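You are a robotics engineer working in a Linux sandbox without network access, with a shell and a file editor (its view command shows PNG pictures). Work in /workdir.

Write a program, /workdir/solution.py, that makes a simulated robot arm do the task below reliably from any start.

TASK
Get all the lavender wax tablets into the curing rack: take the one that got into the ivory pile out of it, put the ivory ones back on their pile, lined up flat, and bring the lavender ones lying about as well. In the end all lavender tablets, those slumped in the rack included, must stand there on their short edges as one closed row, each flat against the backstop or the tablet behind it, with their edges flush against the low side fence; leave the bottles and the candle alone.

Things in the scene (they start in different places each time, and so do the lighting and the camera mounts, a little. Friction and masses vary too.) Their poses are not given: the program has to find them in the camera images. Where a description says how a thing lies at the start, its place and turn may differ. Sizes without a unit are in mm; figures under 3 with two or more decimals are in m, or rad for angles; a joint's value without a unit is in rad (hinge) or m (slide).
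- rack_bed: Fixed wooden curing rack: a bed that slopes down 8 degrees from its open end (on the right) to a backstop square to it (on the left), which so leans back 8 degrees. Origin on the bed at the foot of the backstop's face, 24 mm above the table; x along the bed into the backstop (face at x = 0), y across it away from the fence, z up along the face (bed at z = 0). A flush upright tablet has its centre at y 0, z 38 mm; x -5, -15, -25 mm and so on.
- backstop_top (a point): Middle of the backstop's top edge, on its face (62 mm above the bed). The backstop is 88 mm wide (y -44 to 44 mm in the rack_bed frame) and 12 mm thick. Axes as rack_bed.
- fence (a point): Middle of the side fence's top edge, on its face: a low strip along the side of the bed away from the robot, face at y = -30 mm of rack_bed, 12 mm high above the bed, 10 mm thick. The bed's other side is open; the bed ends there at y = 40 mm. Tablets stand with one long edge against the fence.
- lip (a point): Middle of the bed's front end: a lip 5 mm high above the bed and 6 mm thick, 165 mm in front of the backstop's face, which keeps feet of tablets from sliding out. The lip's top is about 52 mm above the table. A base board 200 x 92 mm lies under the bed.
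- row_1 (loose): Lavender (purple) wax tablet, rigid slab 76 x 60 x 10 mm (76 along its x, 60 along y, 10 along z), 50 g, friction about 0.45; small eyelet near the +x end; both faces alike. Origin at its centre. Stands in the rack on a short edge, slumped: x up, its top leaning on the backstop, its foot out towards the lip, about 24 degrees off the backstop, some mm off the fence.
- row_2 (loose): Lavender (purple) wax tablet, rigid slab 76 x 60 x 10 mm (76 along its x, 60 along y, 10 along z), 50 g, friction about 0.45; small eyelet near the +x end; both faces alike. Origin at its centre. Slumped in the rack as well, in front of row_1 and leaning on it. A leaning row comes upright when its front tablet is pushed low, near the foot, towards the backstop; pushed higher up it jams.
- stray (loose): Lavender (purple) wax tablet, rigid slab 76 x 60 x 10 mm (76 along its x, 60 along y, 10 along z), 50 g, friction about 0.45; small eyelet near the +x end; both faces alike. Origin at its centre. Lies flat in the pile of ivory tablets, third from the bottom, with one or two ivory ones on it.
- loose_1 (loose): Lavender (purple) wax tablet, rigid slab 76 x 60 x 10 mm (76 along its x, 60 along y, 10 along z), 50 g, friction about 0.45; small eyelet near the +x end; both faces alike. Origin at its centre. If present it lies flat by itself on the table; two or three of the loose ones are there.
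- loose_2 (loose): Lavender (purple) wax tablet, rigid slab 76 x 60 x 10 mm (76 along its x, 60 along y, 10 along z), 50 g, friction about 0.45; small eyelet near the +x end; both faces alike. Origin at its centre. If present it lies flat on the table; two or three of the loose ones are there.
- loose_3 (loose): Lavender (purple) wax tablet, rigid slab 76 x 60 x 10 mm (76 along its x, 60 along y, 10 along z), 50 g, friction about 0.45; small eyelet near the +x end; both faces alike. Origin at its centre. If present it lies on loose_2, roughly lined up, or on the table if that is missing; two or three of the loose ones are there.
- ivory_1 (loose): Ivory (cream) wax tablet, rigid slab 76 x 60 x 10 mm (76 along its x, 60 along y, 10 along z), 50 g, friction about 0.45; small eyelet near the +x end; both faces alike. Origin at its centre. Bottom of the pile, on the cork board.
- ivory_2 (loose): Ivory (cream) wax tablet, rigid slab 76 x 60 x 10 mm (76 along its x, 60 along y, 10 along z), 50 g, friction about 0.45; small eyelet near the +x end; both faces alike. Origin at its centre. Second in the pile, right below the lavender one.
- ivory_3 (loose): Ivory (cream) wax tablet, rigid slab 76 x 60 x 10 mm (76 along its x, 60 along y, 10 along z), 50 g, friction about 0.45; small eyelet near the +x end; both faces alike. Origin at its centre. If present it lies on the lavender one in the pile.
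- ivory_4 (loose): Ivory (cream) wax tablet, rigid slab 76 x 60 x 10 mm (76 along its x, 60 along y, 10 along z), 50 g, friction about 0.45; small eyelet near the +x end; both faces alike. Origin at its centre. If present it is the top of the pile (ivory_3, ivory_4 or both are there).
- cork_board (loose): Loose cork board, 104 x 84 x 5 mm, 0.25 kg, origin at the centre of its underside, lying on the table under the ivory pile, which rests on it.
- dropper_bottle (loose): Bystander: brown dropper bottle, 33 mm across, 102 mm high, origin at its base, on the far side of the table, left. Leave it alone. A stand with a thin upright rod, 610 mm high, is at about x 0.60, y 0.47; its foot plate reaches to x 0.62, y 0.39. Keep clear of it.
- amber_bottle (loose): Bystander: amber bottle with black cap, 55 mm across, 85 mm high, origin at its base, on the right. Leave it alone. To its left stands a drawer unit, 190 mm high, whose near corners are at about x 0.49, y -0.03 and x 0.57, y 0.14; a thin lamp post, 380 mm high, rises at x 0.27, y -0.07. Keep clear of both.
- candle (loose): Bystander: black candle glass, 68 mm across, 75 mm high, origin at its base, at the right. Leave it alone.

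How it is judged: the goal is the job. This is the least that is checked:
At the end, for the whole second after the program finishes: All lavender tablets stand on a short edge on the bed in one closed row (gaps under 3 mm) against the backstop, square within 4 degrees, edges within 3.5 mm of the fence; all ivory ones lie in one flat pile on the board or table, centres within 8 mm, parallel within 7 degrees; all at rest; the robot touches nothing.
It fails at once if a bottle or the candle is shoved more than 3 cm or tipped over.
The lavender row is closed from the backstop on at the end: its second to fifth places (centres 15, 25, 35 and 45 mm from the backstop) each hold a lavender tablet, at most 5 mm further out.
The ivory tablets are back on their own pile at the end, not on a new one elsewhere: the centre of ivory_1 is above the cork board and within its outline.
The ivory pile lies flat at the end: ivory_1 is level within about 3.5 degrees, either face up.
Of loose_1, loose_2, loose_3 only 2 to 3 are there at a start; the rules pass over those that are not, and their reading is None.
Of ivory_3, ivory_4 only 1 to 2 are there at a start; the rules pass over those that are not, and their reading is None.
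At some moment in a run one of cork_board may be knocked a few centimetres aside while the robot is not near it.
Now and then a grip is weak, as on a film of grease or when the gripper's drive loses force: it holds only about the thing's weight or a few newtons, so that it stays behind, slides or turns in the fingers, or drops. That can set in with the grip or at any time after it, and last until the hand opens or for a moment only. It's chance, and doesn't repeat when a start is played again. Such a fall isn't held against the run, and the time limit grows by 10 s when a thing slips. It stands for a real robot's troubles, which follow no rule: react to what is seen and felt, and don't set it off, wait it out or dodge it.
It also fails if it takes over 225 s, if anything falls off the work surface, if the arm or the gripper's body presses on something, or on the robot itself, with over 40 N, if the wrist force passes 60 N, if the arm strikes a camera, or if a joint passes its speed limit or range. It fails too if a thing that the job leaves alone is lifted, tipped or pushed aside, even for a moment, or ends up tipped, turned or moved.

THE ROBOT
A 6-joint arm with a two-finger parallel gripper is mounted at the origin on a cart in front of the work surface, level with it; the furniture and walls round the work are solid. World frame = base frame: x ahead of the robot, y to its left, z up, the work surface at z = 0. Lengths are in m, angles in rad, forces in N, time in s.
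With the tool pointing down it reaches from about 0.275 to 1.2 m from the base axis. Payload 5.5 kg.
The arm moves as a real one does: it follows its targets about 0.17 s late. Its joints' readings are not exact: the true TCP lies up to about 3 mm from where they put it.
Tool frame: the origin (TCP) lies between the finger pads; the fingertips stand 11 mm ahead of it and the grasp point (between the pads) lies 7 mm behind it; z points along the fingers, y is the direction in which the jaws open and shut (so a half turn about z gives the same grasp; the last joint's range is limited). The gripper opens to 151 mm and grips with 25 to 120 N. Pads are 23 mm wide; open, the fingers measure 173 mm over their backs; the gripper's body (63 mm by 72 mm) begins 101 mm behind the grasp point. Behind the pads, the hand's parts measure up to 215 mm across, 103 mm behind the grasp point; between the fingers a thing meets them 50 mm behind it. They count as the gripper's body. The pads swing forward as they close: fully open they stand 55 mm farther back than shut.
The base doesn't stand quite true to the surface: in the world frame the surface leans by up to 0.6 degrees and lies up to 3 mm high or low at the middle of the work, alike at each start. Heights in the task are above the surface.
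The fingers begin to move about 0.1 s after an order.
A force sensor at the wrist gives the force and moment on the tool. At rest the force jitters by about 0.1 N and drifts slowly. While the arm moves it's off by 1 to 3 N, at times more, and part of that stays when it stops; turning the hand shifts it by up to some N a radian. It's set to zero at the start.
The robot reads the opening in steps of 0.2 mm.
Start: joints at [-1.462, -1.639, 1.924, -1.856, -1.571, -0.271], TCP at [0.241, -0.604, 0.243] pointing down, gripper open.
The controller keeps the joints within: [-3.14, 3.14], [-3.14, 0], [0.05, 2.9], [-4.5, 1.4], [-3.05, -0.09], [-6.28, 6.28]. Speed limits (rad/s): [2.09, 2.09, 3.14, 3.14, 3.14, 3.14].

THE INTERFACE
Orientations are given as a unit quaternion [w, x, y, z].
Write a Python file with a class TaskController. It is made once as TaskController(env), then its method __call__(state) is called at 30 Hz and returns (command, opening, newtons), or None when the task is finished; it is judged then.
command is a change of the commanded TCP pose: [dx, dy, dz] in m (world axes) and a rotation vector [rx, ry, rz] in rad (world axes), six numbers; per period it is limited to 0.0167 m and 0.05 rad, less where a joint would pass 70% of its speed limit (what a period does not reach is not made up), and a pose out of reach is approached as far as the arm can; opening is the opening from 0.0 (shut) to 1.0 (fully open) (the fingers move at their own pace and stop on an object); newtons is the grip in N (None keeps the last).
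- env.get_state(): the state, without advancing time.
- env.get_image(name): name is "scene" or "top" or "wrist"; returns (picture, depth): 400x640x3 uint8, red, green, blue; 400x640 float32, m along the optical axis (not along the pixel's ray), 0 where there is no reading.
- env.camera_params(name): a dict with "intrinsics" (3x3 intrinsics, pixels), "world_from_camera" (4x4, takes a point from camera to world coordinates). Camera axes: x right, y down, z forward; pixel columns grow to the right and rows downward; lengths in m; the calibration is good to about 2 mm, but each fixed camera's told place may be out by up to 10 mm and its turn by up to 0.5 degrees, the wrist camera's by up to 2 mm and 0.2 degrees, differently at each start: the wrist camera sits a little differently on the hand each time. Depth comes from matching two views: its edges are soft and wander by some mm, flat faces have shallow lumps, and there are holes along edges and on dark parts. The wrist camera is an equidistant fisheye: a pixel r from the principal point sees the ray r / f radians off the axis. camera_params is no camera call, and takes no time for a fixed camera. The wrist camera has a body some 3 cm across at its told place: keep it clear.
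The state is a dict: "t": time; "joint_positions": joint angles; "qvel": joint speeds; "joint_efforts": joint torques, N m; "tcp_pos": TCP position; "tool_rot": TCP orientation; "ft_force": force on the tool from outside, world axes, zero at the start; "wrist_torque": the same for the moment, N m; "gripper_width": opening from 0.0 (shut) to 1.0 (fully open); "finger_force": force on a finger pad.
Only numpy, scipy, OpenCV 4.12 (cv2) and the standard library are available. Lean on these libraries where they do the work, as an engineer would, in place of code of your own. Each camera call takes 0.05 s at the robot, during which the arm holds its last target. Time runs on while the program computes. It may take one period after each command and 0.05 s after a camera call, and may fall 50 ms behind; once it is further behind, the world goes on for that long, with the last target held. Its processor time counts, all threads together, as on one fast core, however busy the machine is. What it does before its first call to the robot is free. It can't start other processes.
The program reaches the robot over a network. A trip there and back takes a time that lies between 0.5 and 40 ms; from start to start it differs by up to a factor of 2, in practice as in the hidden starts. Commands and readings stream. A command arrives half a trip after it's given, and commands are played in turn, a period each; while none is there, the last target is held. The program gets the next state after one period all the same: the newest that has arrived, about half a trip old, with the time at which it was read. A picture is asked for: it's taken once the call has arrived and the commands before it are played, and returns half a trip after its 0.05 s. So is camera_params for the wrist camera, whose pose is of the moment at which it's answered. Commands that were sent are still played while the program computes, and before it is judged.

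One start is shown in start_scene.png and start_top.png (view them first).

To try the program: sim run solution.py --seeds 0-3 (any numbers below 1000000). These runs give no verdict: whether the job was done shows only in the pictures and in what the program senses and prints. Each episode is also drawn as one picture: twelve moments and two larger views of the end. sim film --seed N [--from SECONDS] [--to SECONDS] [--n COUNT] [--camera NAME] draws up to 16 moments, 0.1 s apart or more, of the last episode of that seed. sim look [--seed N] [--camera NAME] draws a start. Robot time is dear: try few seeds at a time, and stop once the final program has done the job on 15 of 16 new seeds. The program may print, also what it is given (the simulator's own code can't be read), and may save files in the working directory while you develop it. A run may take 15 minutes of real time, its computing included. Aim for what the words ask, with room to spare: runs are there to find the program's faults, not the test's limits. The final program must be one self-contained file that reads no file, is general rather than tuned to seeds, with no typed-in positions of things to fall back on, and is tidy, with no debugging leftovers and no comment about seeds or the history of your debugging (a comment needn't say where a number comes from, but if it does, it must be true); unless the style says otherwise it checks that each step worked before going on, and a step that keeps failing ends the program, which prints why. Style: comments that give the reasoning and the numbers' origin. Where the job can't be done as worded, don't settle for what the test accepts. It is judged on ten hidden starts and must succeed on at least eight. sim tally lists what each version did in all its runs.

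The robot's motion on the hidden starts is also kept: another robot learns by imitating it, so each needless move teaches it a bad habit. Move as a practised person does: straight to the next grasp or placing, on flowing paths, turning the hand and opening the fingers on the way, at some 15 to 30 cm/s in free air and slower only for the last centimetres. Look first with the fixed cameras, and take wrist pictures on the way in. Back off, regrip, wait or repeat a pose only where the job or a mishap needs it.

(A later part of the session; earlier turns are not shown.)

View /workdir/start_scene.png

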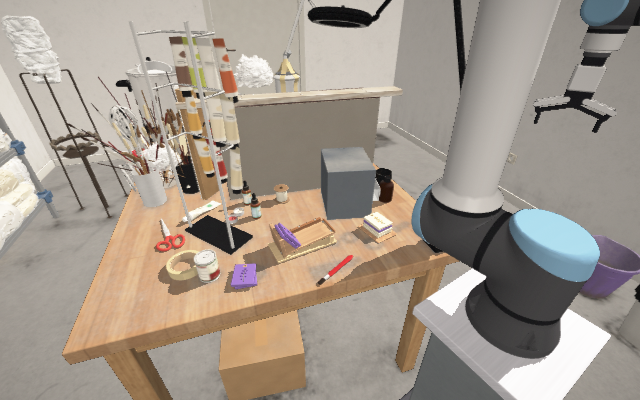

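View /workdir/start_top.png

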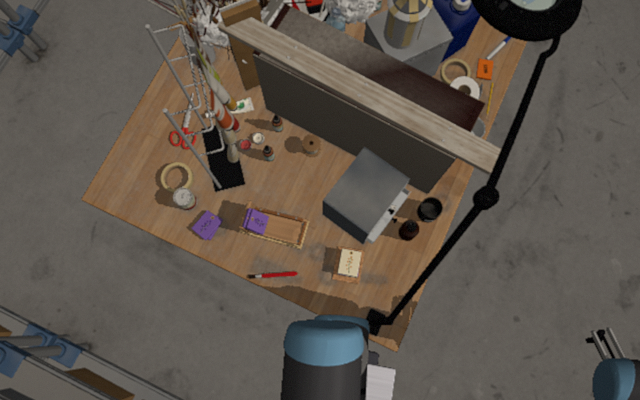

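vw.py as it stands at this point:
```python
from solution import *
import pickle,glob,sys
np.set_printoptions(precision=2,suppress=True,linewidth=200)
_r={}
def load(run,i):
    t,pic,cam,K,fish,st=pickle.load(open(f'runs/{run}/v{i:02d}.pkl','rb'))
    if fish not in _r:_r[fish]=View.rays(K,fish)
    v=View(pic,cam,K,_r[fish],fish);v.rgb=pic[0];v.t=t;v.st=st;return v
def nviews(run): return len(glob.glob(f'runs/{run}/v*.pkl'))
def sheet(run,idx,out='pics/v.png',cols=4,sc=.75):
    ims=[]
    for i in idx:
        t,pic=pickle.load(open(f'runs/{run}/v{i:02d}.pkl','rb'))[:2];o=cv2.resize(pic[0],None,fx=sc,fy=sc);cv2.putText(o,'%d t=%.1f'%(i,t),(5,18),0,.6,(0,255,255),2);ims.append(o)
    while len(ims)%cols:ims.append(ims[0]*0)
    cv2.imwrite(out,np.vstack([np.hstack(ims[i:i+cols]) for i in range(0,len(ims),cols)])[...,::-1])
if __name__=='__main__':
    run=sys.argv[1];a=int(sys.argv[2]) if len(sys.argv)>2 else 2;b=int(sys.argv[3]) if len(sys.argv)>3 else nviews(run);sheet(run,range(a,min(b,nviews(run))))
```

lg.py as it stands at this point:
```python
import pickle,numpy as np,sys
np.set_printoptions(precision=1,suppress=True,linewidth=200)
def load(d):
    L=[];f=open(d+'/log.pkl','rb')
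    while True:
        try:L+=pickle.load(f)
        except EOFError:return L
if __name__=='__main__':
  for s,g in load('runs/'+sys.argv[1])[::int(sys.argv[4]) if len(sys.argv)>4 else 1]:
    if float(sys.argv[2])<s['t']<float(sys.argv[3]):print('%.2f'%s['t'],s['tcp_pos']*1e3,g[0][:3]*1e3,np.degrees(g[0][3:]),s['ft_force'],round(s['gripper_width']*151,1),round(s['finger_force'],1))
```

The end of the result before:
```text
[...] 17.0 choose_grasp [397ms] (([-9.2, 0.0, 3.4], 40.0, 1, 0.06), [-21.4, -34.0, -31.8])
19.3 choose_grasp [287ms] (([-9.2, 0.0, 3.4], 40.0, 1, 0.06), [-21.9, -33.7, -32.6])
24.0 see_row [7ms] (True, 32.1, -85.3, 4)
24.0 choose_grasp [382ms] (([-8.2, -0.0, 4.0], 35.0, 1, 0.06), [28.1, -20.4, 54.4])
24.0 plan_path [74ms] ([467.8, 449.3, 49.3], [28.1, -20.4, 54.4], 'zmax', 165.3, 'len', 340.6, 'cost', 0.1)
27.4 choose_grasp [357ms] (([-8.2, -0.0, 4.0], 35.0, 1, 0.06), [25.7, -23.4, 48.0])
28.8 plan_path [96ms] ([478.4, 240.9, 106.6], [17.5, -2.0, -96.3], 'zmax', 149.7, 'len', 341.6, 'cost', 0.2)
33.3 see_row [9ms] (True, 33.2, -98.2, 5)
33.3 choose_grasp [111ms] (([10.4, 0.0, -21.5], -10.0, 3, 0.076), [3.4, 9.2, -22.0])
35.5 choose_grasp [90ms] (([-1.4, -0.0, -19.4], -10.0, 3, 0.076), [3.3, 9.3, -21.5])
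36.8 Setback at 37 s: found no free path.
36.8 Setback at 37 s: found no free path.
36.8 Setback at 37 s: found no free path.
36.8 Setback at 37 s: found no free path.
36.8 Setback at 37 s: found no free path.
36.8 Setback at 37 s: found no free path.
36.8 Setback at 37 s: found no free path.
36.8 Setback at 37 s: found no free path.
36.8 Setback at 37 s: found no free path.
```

```bash
cd /workdir; mkdir -p cases; cat > replay.py <<'E'
import sys,pickle,copy,numpy as np,solution as S,vw,lg
def replay(run,hook=None):
    L=lg.load('runs/'+run);k=[0]
    class Env:
        def camera_params(s,n): return {'world_from_camera':vw.load(run,0).camera}
    def look(self,name='wrist'):
        v=vw.load(run,k[0]);k[0]+=1
        if v.fisheye: v.tool=v.camera@np.linalg.inv(self.mount)@self.tool_from_camera
        return v
    S.Robot.look=look
    c=S.TaskController(Env())
    for st,_ in L:
        if c(st) is None:break
if __name__=='__main__':
    tr=S.Robot.travel;cases=[]
    def travel(self,pose,boxes,opening=None,way_in=None,over_lamp=False):
        cases.append(dict(run=run,t=self.state['t'],goal=self.goal.copy(),load=self.load,way_out=self.way_out,open0=self.opening,pose=pose,boxes=boxes,opening=opening,way_in=way_in,over_lamp=over_lamp))
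        return tr(self,pose,boxes,opening,way_in,over_lamp)
    S.Robot.travel=travel
    ns=S.Job.next_stack;jobs=[]
    def nx(self): jobs.append((run,self.robot.state['t'],copy.deepcopy(self.scene),self.robot.goal.copy(),self.totals));return ns(self)
    S.Job.next_stack=nx
    for run in sys.argv[1:]:
        print(run);replay(run)
    pickle.dump(cases,open('cases/travel.pkl','wb'));pickle.dump(jobs,open('cases/jobs.pkl','wb'));print(len(cases))
E
timeout 600 python3 replay.py s0 s2 s3 s4 s5 s6 | uniq; grep -h -A3 "see_load" runs/s[024]/ev.txt | grep -E "see_load|stack_near" | grep -E "'I'|, [23], 0" | cut -c1-200; python3 vw.py s5 9 15; cp pics/v.png pics/v5.png; python3 vw.py s0 12 24; cp pics/v.png pics/v0.png; python3 lg.py s4 39.2 41 2;  python3 lg.py s0 35 40.8 5
```

View /workdir/pics/v5.png

View /workdir/pics/v0.png

```text
s0
Setback at 41 s: the ivory did not come to lie on the pile.
Setback at 55 s: found no free path.
Stopped: the steps keep failing.
s2
Setback at 28 s: found no free path.
Setback at 33 s: part of the load stayed behind or fell.
Setback at 33 s: found no free path.
Done.
s3
Done.
s4
The load has slid by 4 mm and turned by 0 degrees.
The load has slid by 3 mm and turned by 6 degrees.
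Setback at 43 s: part of the load stayed behind or fell.
The load has slid by 5 mm and turned by 1 degrees.
Setback at 87 s: there is no room to push the row.
Setback at 87 s: found no free path.
Stopped: the steps keep failing.
s5
Setback at 30 s: the load is not where it was put.
Setback at 34 s: a tablet is not where it was.
Setback at 38 s: a tablet is not where it was.
Setback at 42 s: a tablet is not where it was.
Setback at 46 s: a tablet is not where it was.
Setback at 50 s: a tablet is not where it was.
Setback at 54 s: a tablet is not where it was.
Setback at 58 s: a tablet is not where it was.
Setback at 62 s: a tablet is not where it was.
Stopped: the steps keep failing.
s6
Setback at 37 s: found no free path.
Stopped: the steps keep failing.
192
33.9 see_load [43ms] (([-2.3, 0.0, -14.1], -20.0, 3, 0.06), ([-4.4, 0.0, -13.1], -20.0, 3, 0.06))
35.0 stack_near [67ms] (([465.0, 150.2, 23.2], 90.0, 0.4, 'I', 3), ([465.1, 150.9, 21.9], 90.4, 0.4, 'I', 3))
39.1 see_load [44ms] (([1.1, 0.0, -4.7], -20.0, 2, 0.06), ([1.0, 0.0, -4.4], -20.1, 2, 0.06))
39.1 stack_near [141ms] (([452.1, -92.0, 17.8], 114.2, 0.4, 'I', 2), ([408.0, -66.9, 68.8], 114.9, 0.4, 'I', 7))
40.8 stack_near [91ms] (([408.0, -66.8, 88.8], 114.9, 0.4, 'I', 9), None)
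50.8 stack_near [126ms] (([461.0, -116.4, 18.3], 113.3, 0.4, 'I', 2), ([457.7, -123.4, 16.7], 113.0, 0.4, 'I', 2))
52.4 stack_near [87ms] (([457.7, -123.3, 26.7], 113.0, 0.4, 'I', 3), ([457.6, -122.8, 26.9], 112.3, 0.4, 'I', 3))
31.6 see_load [43ms] (([-1.9, 0.0, -14.8], -15.0, 3, 0.06), ([-2.8, 0.0, -14.7], -15.1, 3, 0.06))
32.7 stack_near [59ms] (([585.0, 240.1, 21.1], 150.0, 0.3, 'I', 3), ([585.0, 239.7, 10.0], 149.9, 0.3, 'I', 2))
58.2 stack_near [91ms] (([447.0, -98.3, 16.8], 96.9, 0.3, 'I', 2), ([446.7, -97.8, 17.2], 96.8, 0.3, 'I', 2))
59.7 stack_near [61ms] (([446.7, -97.8, 27.2], 96.8, 0.3, 'I', 3), ([446.6, -98.1, 27.1], 97.2, 0.3, 'I', 3))
67.9 stack_near [87ms] (([446.6, -98.1, 27.1], 97.2, 0.3, 'I', 3), ([445.9, -97.6, 27.2], 97.8, 0.3, 'I', 3))
69.4 stack_near [63ms] (([445.9, -97.6, 37.2], 97.8, 0.3, 'I', 4), ([445.9, -98.3, 37.1], 98.1, 0.3, 'I', 4))
42.2 see_load [47ms] (([1.9, -0.0, -18.5], 15.0, 3, 0.076), ([2.0, -0.0, -17.9], 15.1, 3, 0.076))
43.3 stack_near [59ms] (([615.0, 195.1, 22.8], 120.0, 0.3, 'I', 3), ([615.3, 195.6, 11.2], 120.5, 0.3, 'I', 2))
77.8 stack_near [88ms] (([424.7, 72.1, 17.6], 143.7, 0.3, 'I', 2), ([425.6, 72.9, 17.4], 144.0, 0.3, 'I', 2))
79.3 stack_near [66ms] (([425.6, 73.0, 27.4], 144.0, 0.3, 'I', 3), ([425.4, 73.3, 27.5], 143.4, 0.3, 'I', 3))
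85.3 stack_near [83ms] (([425.4, 73.3, 27.5], 143.4, 0.3, 'I', 3), ([426.5, 74.7, 27.4], 144.0, 0.3, 'I', 3))
86.9 stack_near [47ms] (([426.5, 74.7, 37.4], 144.0, 0.3, 'I', 4), ([426.4, 75.2, 37.4], 143.7, 0.3, 'I', 4))
39.27 [422.8  69.4  30.5] [422.6  69.1  29.2] [ -12.8    8.1 -123.1] [ 0.   2.6 -0.2] 92.0 0.0
39.33 [422.7  69.2  29.8] [422.6  69.1  29.2] [ -12.8    8.1 -123.1] [ 0.1  2.2 -0.2] 92.0 0.0
39.40 [422.6  69.2  29.5] [422.6  69.1  29.2] [ -12.8    8.1 -123.1] [ 0.1  2.4 -0.1] 89.5 0.0
39.47 [422.6  69.1  29.4] [422.6  69.1  29.2] [ -12.8    8.1 -123.1] [ 0.1  2.7 -0.3] 79.1 0.0
39.53 [422.9  69.1  29.5] [422.6  69.1  29.8] [ -12.8    8.1 -123.1] [-1.9  4.   6. ] 75.3 43.8
39.60 [422.9  69.1  29.6] [422.6  69.1  32.6] [ -12.8    8.1 -123.1] [ 0.7  3.3 -0.3] 75.3 44.4
39.67 [422.5  69.1  30.2] [422.6  69.1  37.6] [ -12.8    8.1 -123.1] [ 0.   2.7 -1.7] 75.1 44.8
39.73 [422.4  69.1  32.5] [422.6  69.1  45.1] [ -12.8    8.1 -123.1] [ 0.4  2.7 -2.1] 75.1 44.8
39.80 [422.4  69.1  36.6] [422.8  69.5  52.5] [ -12.8    8.1 -123.1] [-0.3  2.8 -2.5] 75.1 44.8
39.87 [422.5  69.3  42.4] [424.4  73.   59.8] [ -12.6    8.3 -123.4] [-0.2  2.7 -1.4] 75.1 44.8
39.93 [423.   70.3  49. ] [427.2  78.9  68.9] [ -12.1    8.5 -123.9] [-0.4  2.5 -1.4] 75.1 44.8
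40.00 [424.3  73.1  56.3] [430.8  86.7  80.2] [ -11.6    8.8 -124.5] [-0.3  1.9 -1.4] 75.1 44.8
40.07 [426.5  77.8  65. ] [435.3  96.3  93.6] [ -10.9    9.1 -125.2] [-1.2  2.4 -2. ] 75.1 44.8
40.13 [429.7  84.4  75.4] [440.1 106.5 107.7] [ -10.2    9.5 -126. ] [-0.2  1.8 -2.1] 75.1 44.8
40.20 [433.7  92.6  87.4] [445.1 116.8 121.6] [  -9.5    9.8 -126.8] [-0.3  2.2 -1.3] 75.1 44.8
40.27 [438.3 101.8 100.5] [450.3 127.3 135.4] [  -8.8   10.1 -127.5] [ 0.5  2.4 -1.3] 75.1 44.8
40.33 [443.2 111.6 114. ] [455.8 137.8 149. ] [  -8.1   10.4 -128.3] [0.2 2.2 0. ] 75.1 44.8
40.40 [448.3 121.8 127.6] [461.6 148.5 162.4] [  -7.4   10.6 -129. ] [ 0.6  3.3 -1. ] 75.1 44.8
40.47 [453.7 132.2 141.2] [467.9 159.4 175.6] [  -6.8   10.7 -129.7] [ 0.3  1.6 -0.7] 75.1 44.8
40.53 [459.4 142.8 154.7] [474.7 170.5 188.3] [  -6.2   10.8 -130.4] [ 0.6  2.3 -1.2] 75.1 44.8
40.60 [465.5 153.6 167.9] [482.4 181.8 200.4] [  -5.6   10.7 -131. ] [ 0.1  2.7 -1. ] 75.1 44.8
40.67 [472.2 164.5 180.8] [491.  193.3 211.4] [  -5.2   10.5 -131.5] [ 0.4  2.6 -0.6] 75.1 44.8
40.73 [479.6 175.7 193.1] [500.  203.4 219.2] [  -4.9   10.  -131.9] [ 0.8  2.4 -1.2] 75.1 44.8
40.80 [487.7 186.6 204. ] [509.1 211.3 222.3] [  -4.7    9.5 -132.3] [-0.2  2.7 -0.3] 75.1 44.8
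40.87 [496.3 196.6 212.4] [518.3 216.7 220.2] [  -4.8    9.1 -132.9] [0.9 3.1 0.7] 75.1 44.8
40.93 [505.1 205.  217.1] [528.3 220.1 212.9] [  -4.9    8.9 -133.8] [0.2 3.4 0.9] 75.1 44.8
35.22 [465.  149.8   9.4] [465.  149.7   9.7] [-20.4  -0.   90. ] [-3.4 -8.1  0.9] 76.0 0.0
35.38 [464.9 149.4  10.8] [465.1 148.7  15.5] [-20.4  -0.1  90.3] [-3.  -8.2  1.1] 76.0 0.0
35.55 [465.1 148.7  15.2] [465.2 148.3  17.9] [-20.4  -0.2  90.4] [-3.5 -8.4  1.6] 76.0 0.0
35.72 [465.2 148.4  17.5] [465.2 148.3  17.9] [-20.4  -0.2  90.4] [-3.6 -8.1  1.3] 76.0 0.0
35.88 [465.5 148.3  18.1] [465.2 148.3  18.5] [-20.4  -0.2  90.4] [-3.4 -8.1  2.3] 58.7 42.7
36.05 [464.9 148.2  19.7] [465.2 148.3  29.7] [-20.4  -0.2  90.4] [-3.2 -8.3 -0.3] 58.7 42.6
36.22 [464.9 148.2  30.9] [464.2 146.9  43.4] [-20.3   0.3  89.1] [-3.7 -8.2  0.3] 58.7 42.6
36.38 [463.7 146.   41.5] [459.4 139.3  46.3] [-19.5   2.5  82.5] [-4.1 -7.7  0.3] 58.7 42.6
36.55 [458.9 138.5  45.7] [451.9 126.5  48.6] [-18.4   5.9  71.9] [-3.4 -7.4  0.4] 58.7 42.6
36.72 [452.  126.   48.5] [444.4 110.9  52.1] [-17.    8.9  61. ] [-4.5 -7.1 -0.2] 58.7 42.6
36.88 [444.7 110.6  52.1] [437.3  93.2  56.9] [-15.5  11.2  50.2] [-5.4 -5.7  0.3] 58.7 42.6
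37.05 [437.6  92.9  57. ] [430.5  73.5  63.1] [-13.9  12.9  39.6] [-4.8 -6.6  0.2] 58.7 42.6
37.22 [430.8  73.4  63.2] [424.3  52.6  70.2] [-12.   14.1  29.1] [-5.1 -5.5  0.5] 58.7 42.6
37.38 [424.7  52.8  70. ] [418.9  32.2  76.4] [-9.9 14.7 18.5] [-5.3 -4.3  0.4] 58.7 42.6
37.55 [419.3  32.6  76. ] [414.6  13.3  80.9] [-7.3 14.8  7.6] [-5.4 -4.1 -0.9] 58.7 42.6
37.72 [415.   13.8  80.4] [411.4  -3.7  83.3] [-4.2 14.5 -3.4] [-5.1 -3.1  0.1] 58.7 42.6
37.88 [411.6  -3.1  82.8] [409.1 -18.6  83.6] [ -0.8  13.8 -14.5] [-5.5 -1.8  0.6] 58.7 42.6
38.05 [409.2 -18.   83.2] [407.7 -31.5  82.1] [  2.9  12.9 -25.7] [-4.4 -1.3 -0.7] 58.7 42.6
38.22 [407.7 -30.9  81.7] [406.9 -42.6  79. ] [  6.8  11.8 -36.9] [-3.5 -0.9  0.3] 58.7 42.6
38.38 [406.9 -42.1  78.6] [406.8 -52.1  74.5] [ 11.   10.5 -48.1] [-2.8 -0.5  0.6] 58.7 42.6
38.55 [406.7 -51.6  74.2] [407.2 -59.6  69.4] [ 14.9   9.2 -58.2] [-2.4 -0.2  0.3] 58.7 42.6
38.72 [407.  -58.8  69.4] [407.5 -62.9  66.5] [ 16.8   8.5 -63.3] [-0.9 -0.6 -0.2] 58.7 42.6
38.88 [407.4 -62.6  66.6] [407.7 -64.5  64.9] [ 17.9   8.1 -65.8] [-0.9 -0.5  0.3] 58.7 42.6
39.05 [407.6 -64.2  65.2] [407.7 -64.5  64.9] [ 17.9   8.1 -65.8] [-0.5  0.1  0.6] 58.7 42.6
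39.28 [407.6 -64.4  64.9] [407.7 -64.5  67.1] [ 17.9   8.2 -65.8] [-0.7  0.4  0.2] 58.7 42.6
39.45 [407.5 -64.3  68.5] [407.6 -64.5  83.1] [ 17.9   8.2 -65.7] [-0.9 -0.2 -0.5] 58.7 42.6
39.62 [407.4 -64.4  85. ] [407.4 -64.5 107.5] [ 17.8   8.3 -65.5] [0.6 0.6 0.6] 58.7 42.6
39.78 [407.6 -64.8 105. ] [407.1 -64.6 114.1] [ 17.8   8.3 -65.3] [-0.5 -0.3  1. ] 58.7 42.6
39.95 [407.5 -64.8 110.8] [406.9 -64.6 101.7] [ 17.8   8.4 -65.1] [-0.3  0.3  1.4] 58.7 42.6
40.12 [407.  -64.7 101.6] [406.9 -64.6  91.7] [ 17.8   8.4 -65.1] [-0.8  0.   0.1] 58.7 42.6
40.28 [406.9 -64.5  92.6] [406.9 -64.6  86.9] [ 17.8   8.4 -65.1] [-0.4  0.6  0.4] 58.7 42.6
40.45 [406.8 -64.5  87.7] [406.9 -64.6  86.2] [ 17.8   8.4 -65.1] [-0.6  0.4  0.1] 58.7 42.6
40.62 [406.9 -64.5  86.4] [406.9 -64.6  86.2] [ 17.8   8.4 -65.1] [-0.2  0.6  0.3] 58.7 42.6
40.78 [406.9 -64.6  86.2] [406.9 -64.6  86.2] [ 17.8   8.4 -65.1] [-0.2  0.5  1.5] 75.4 0.0
```

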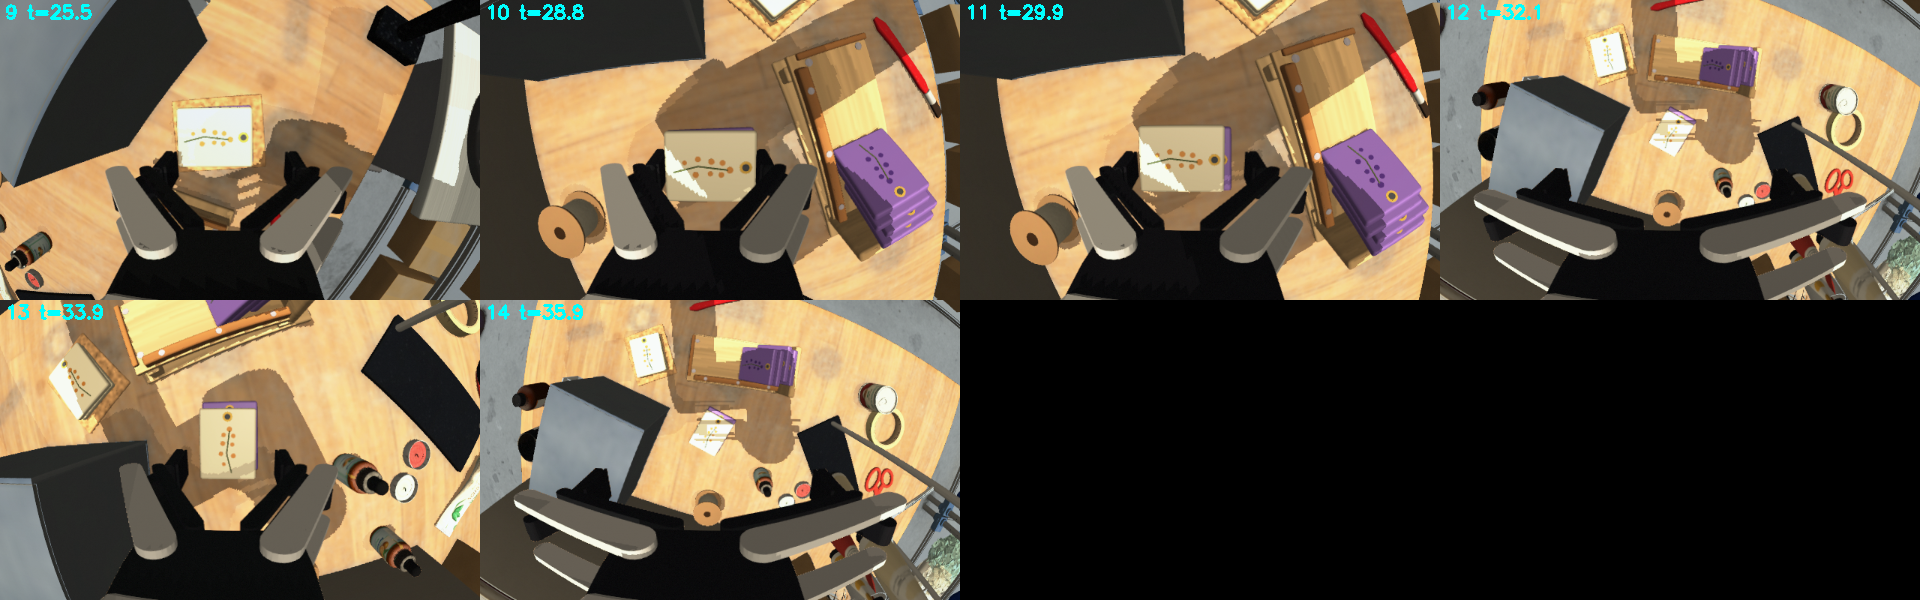

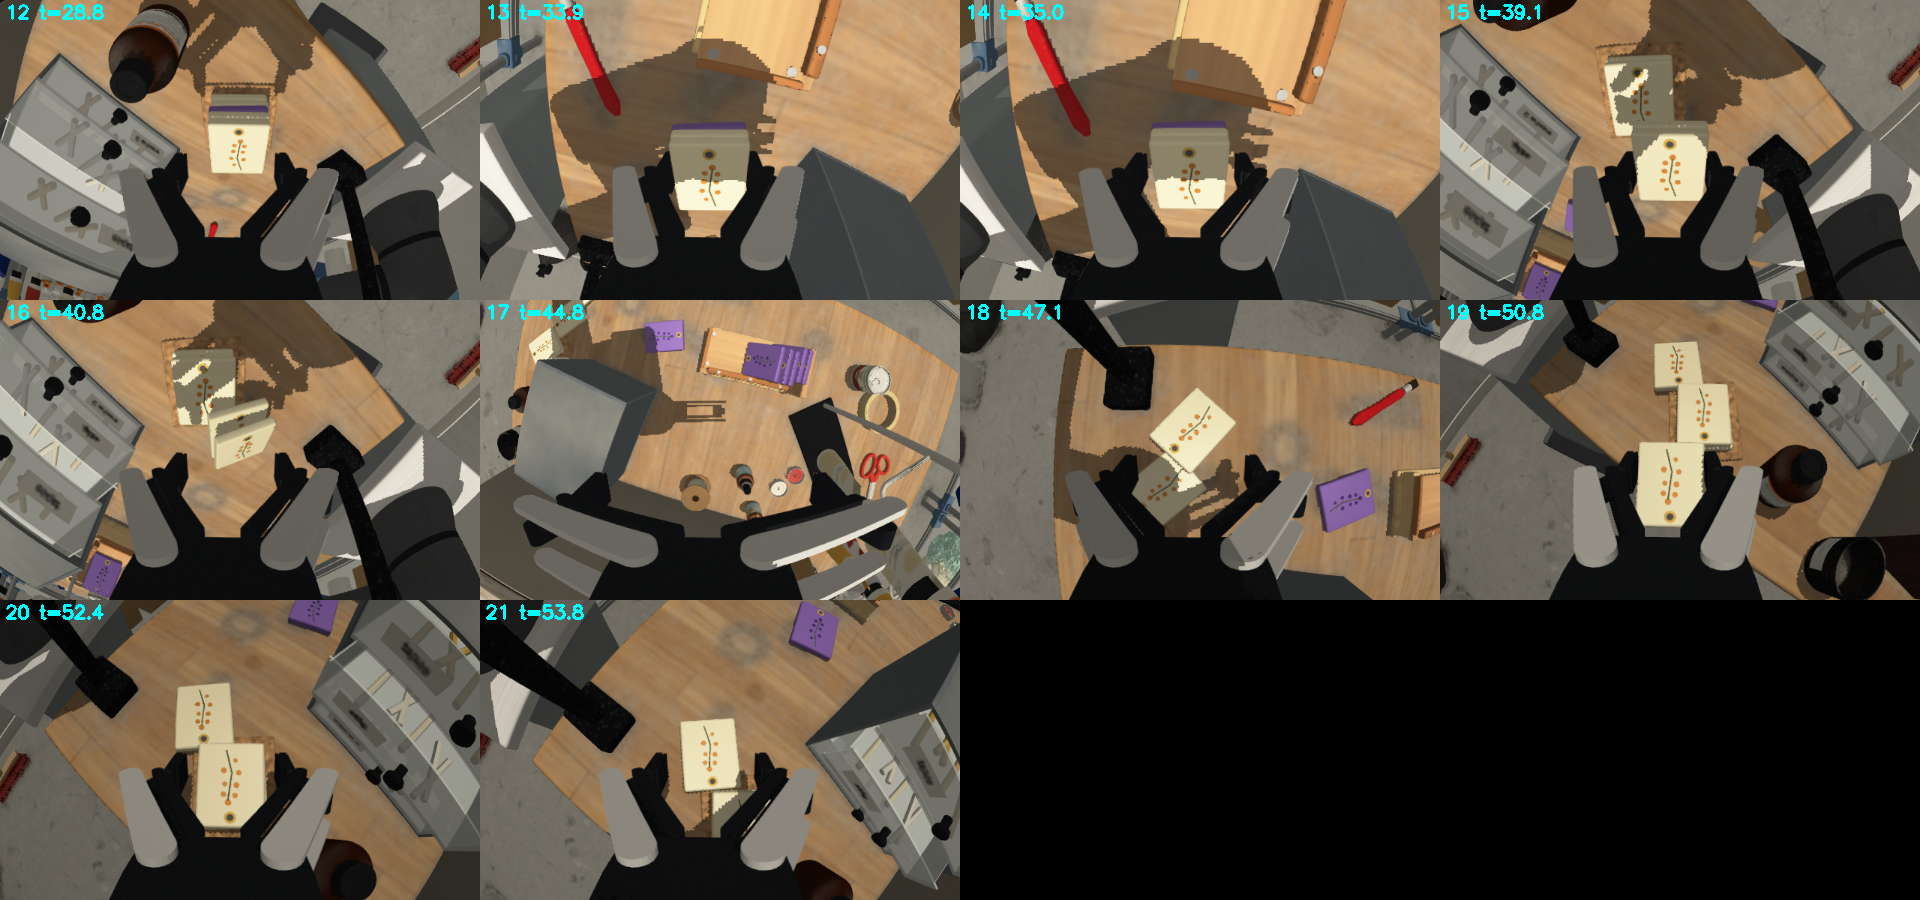

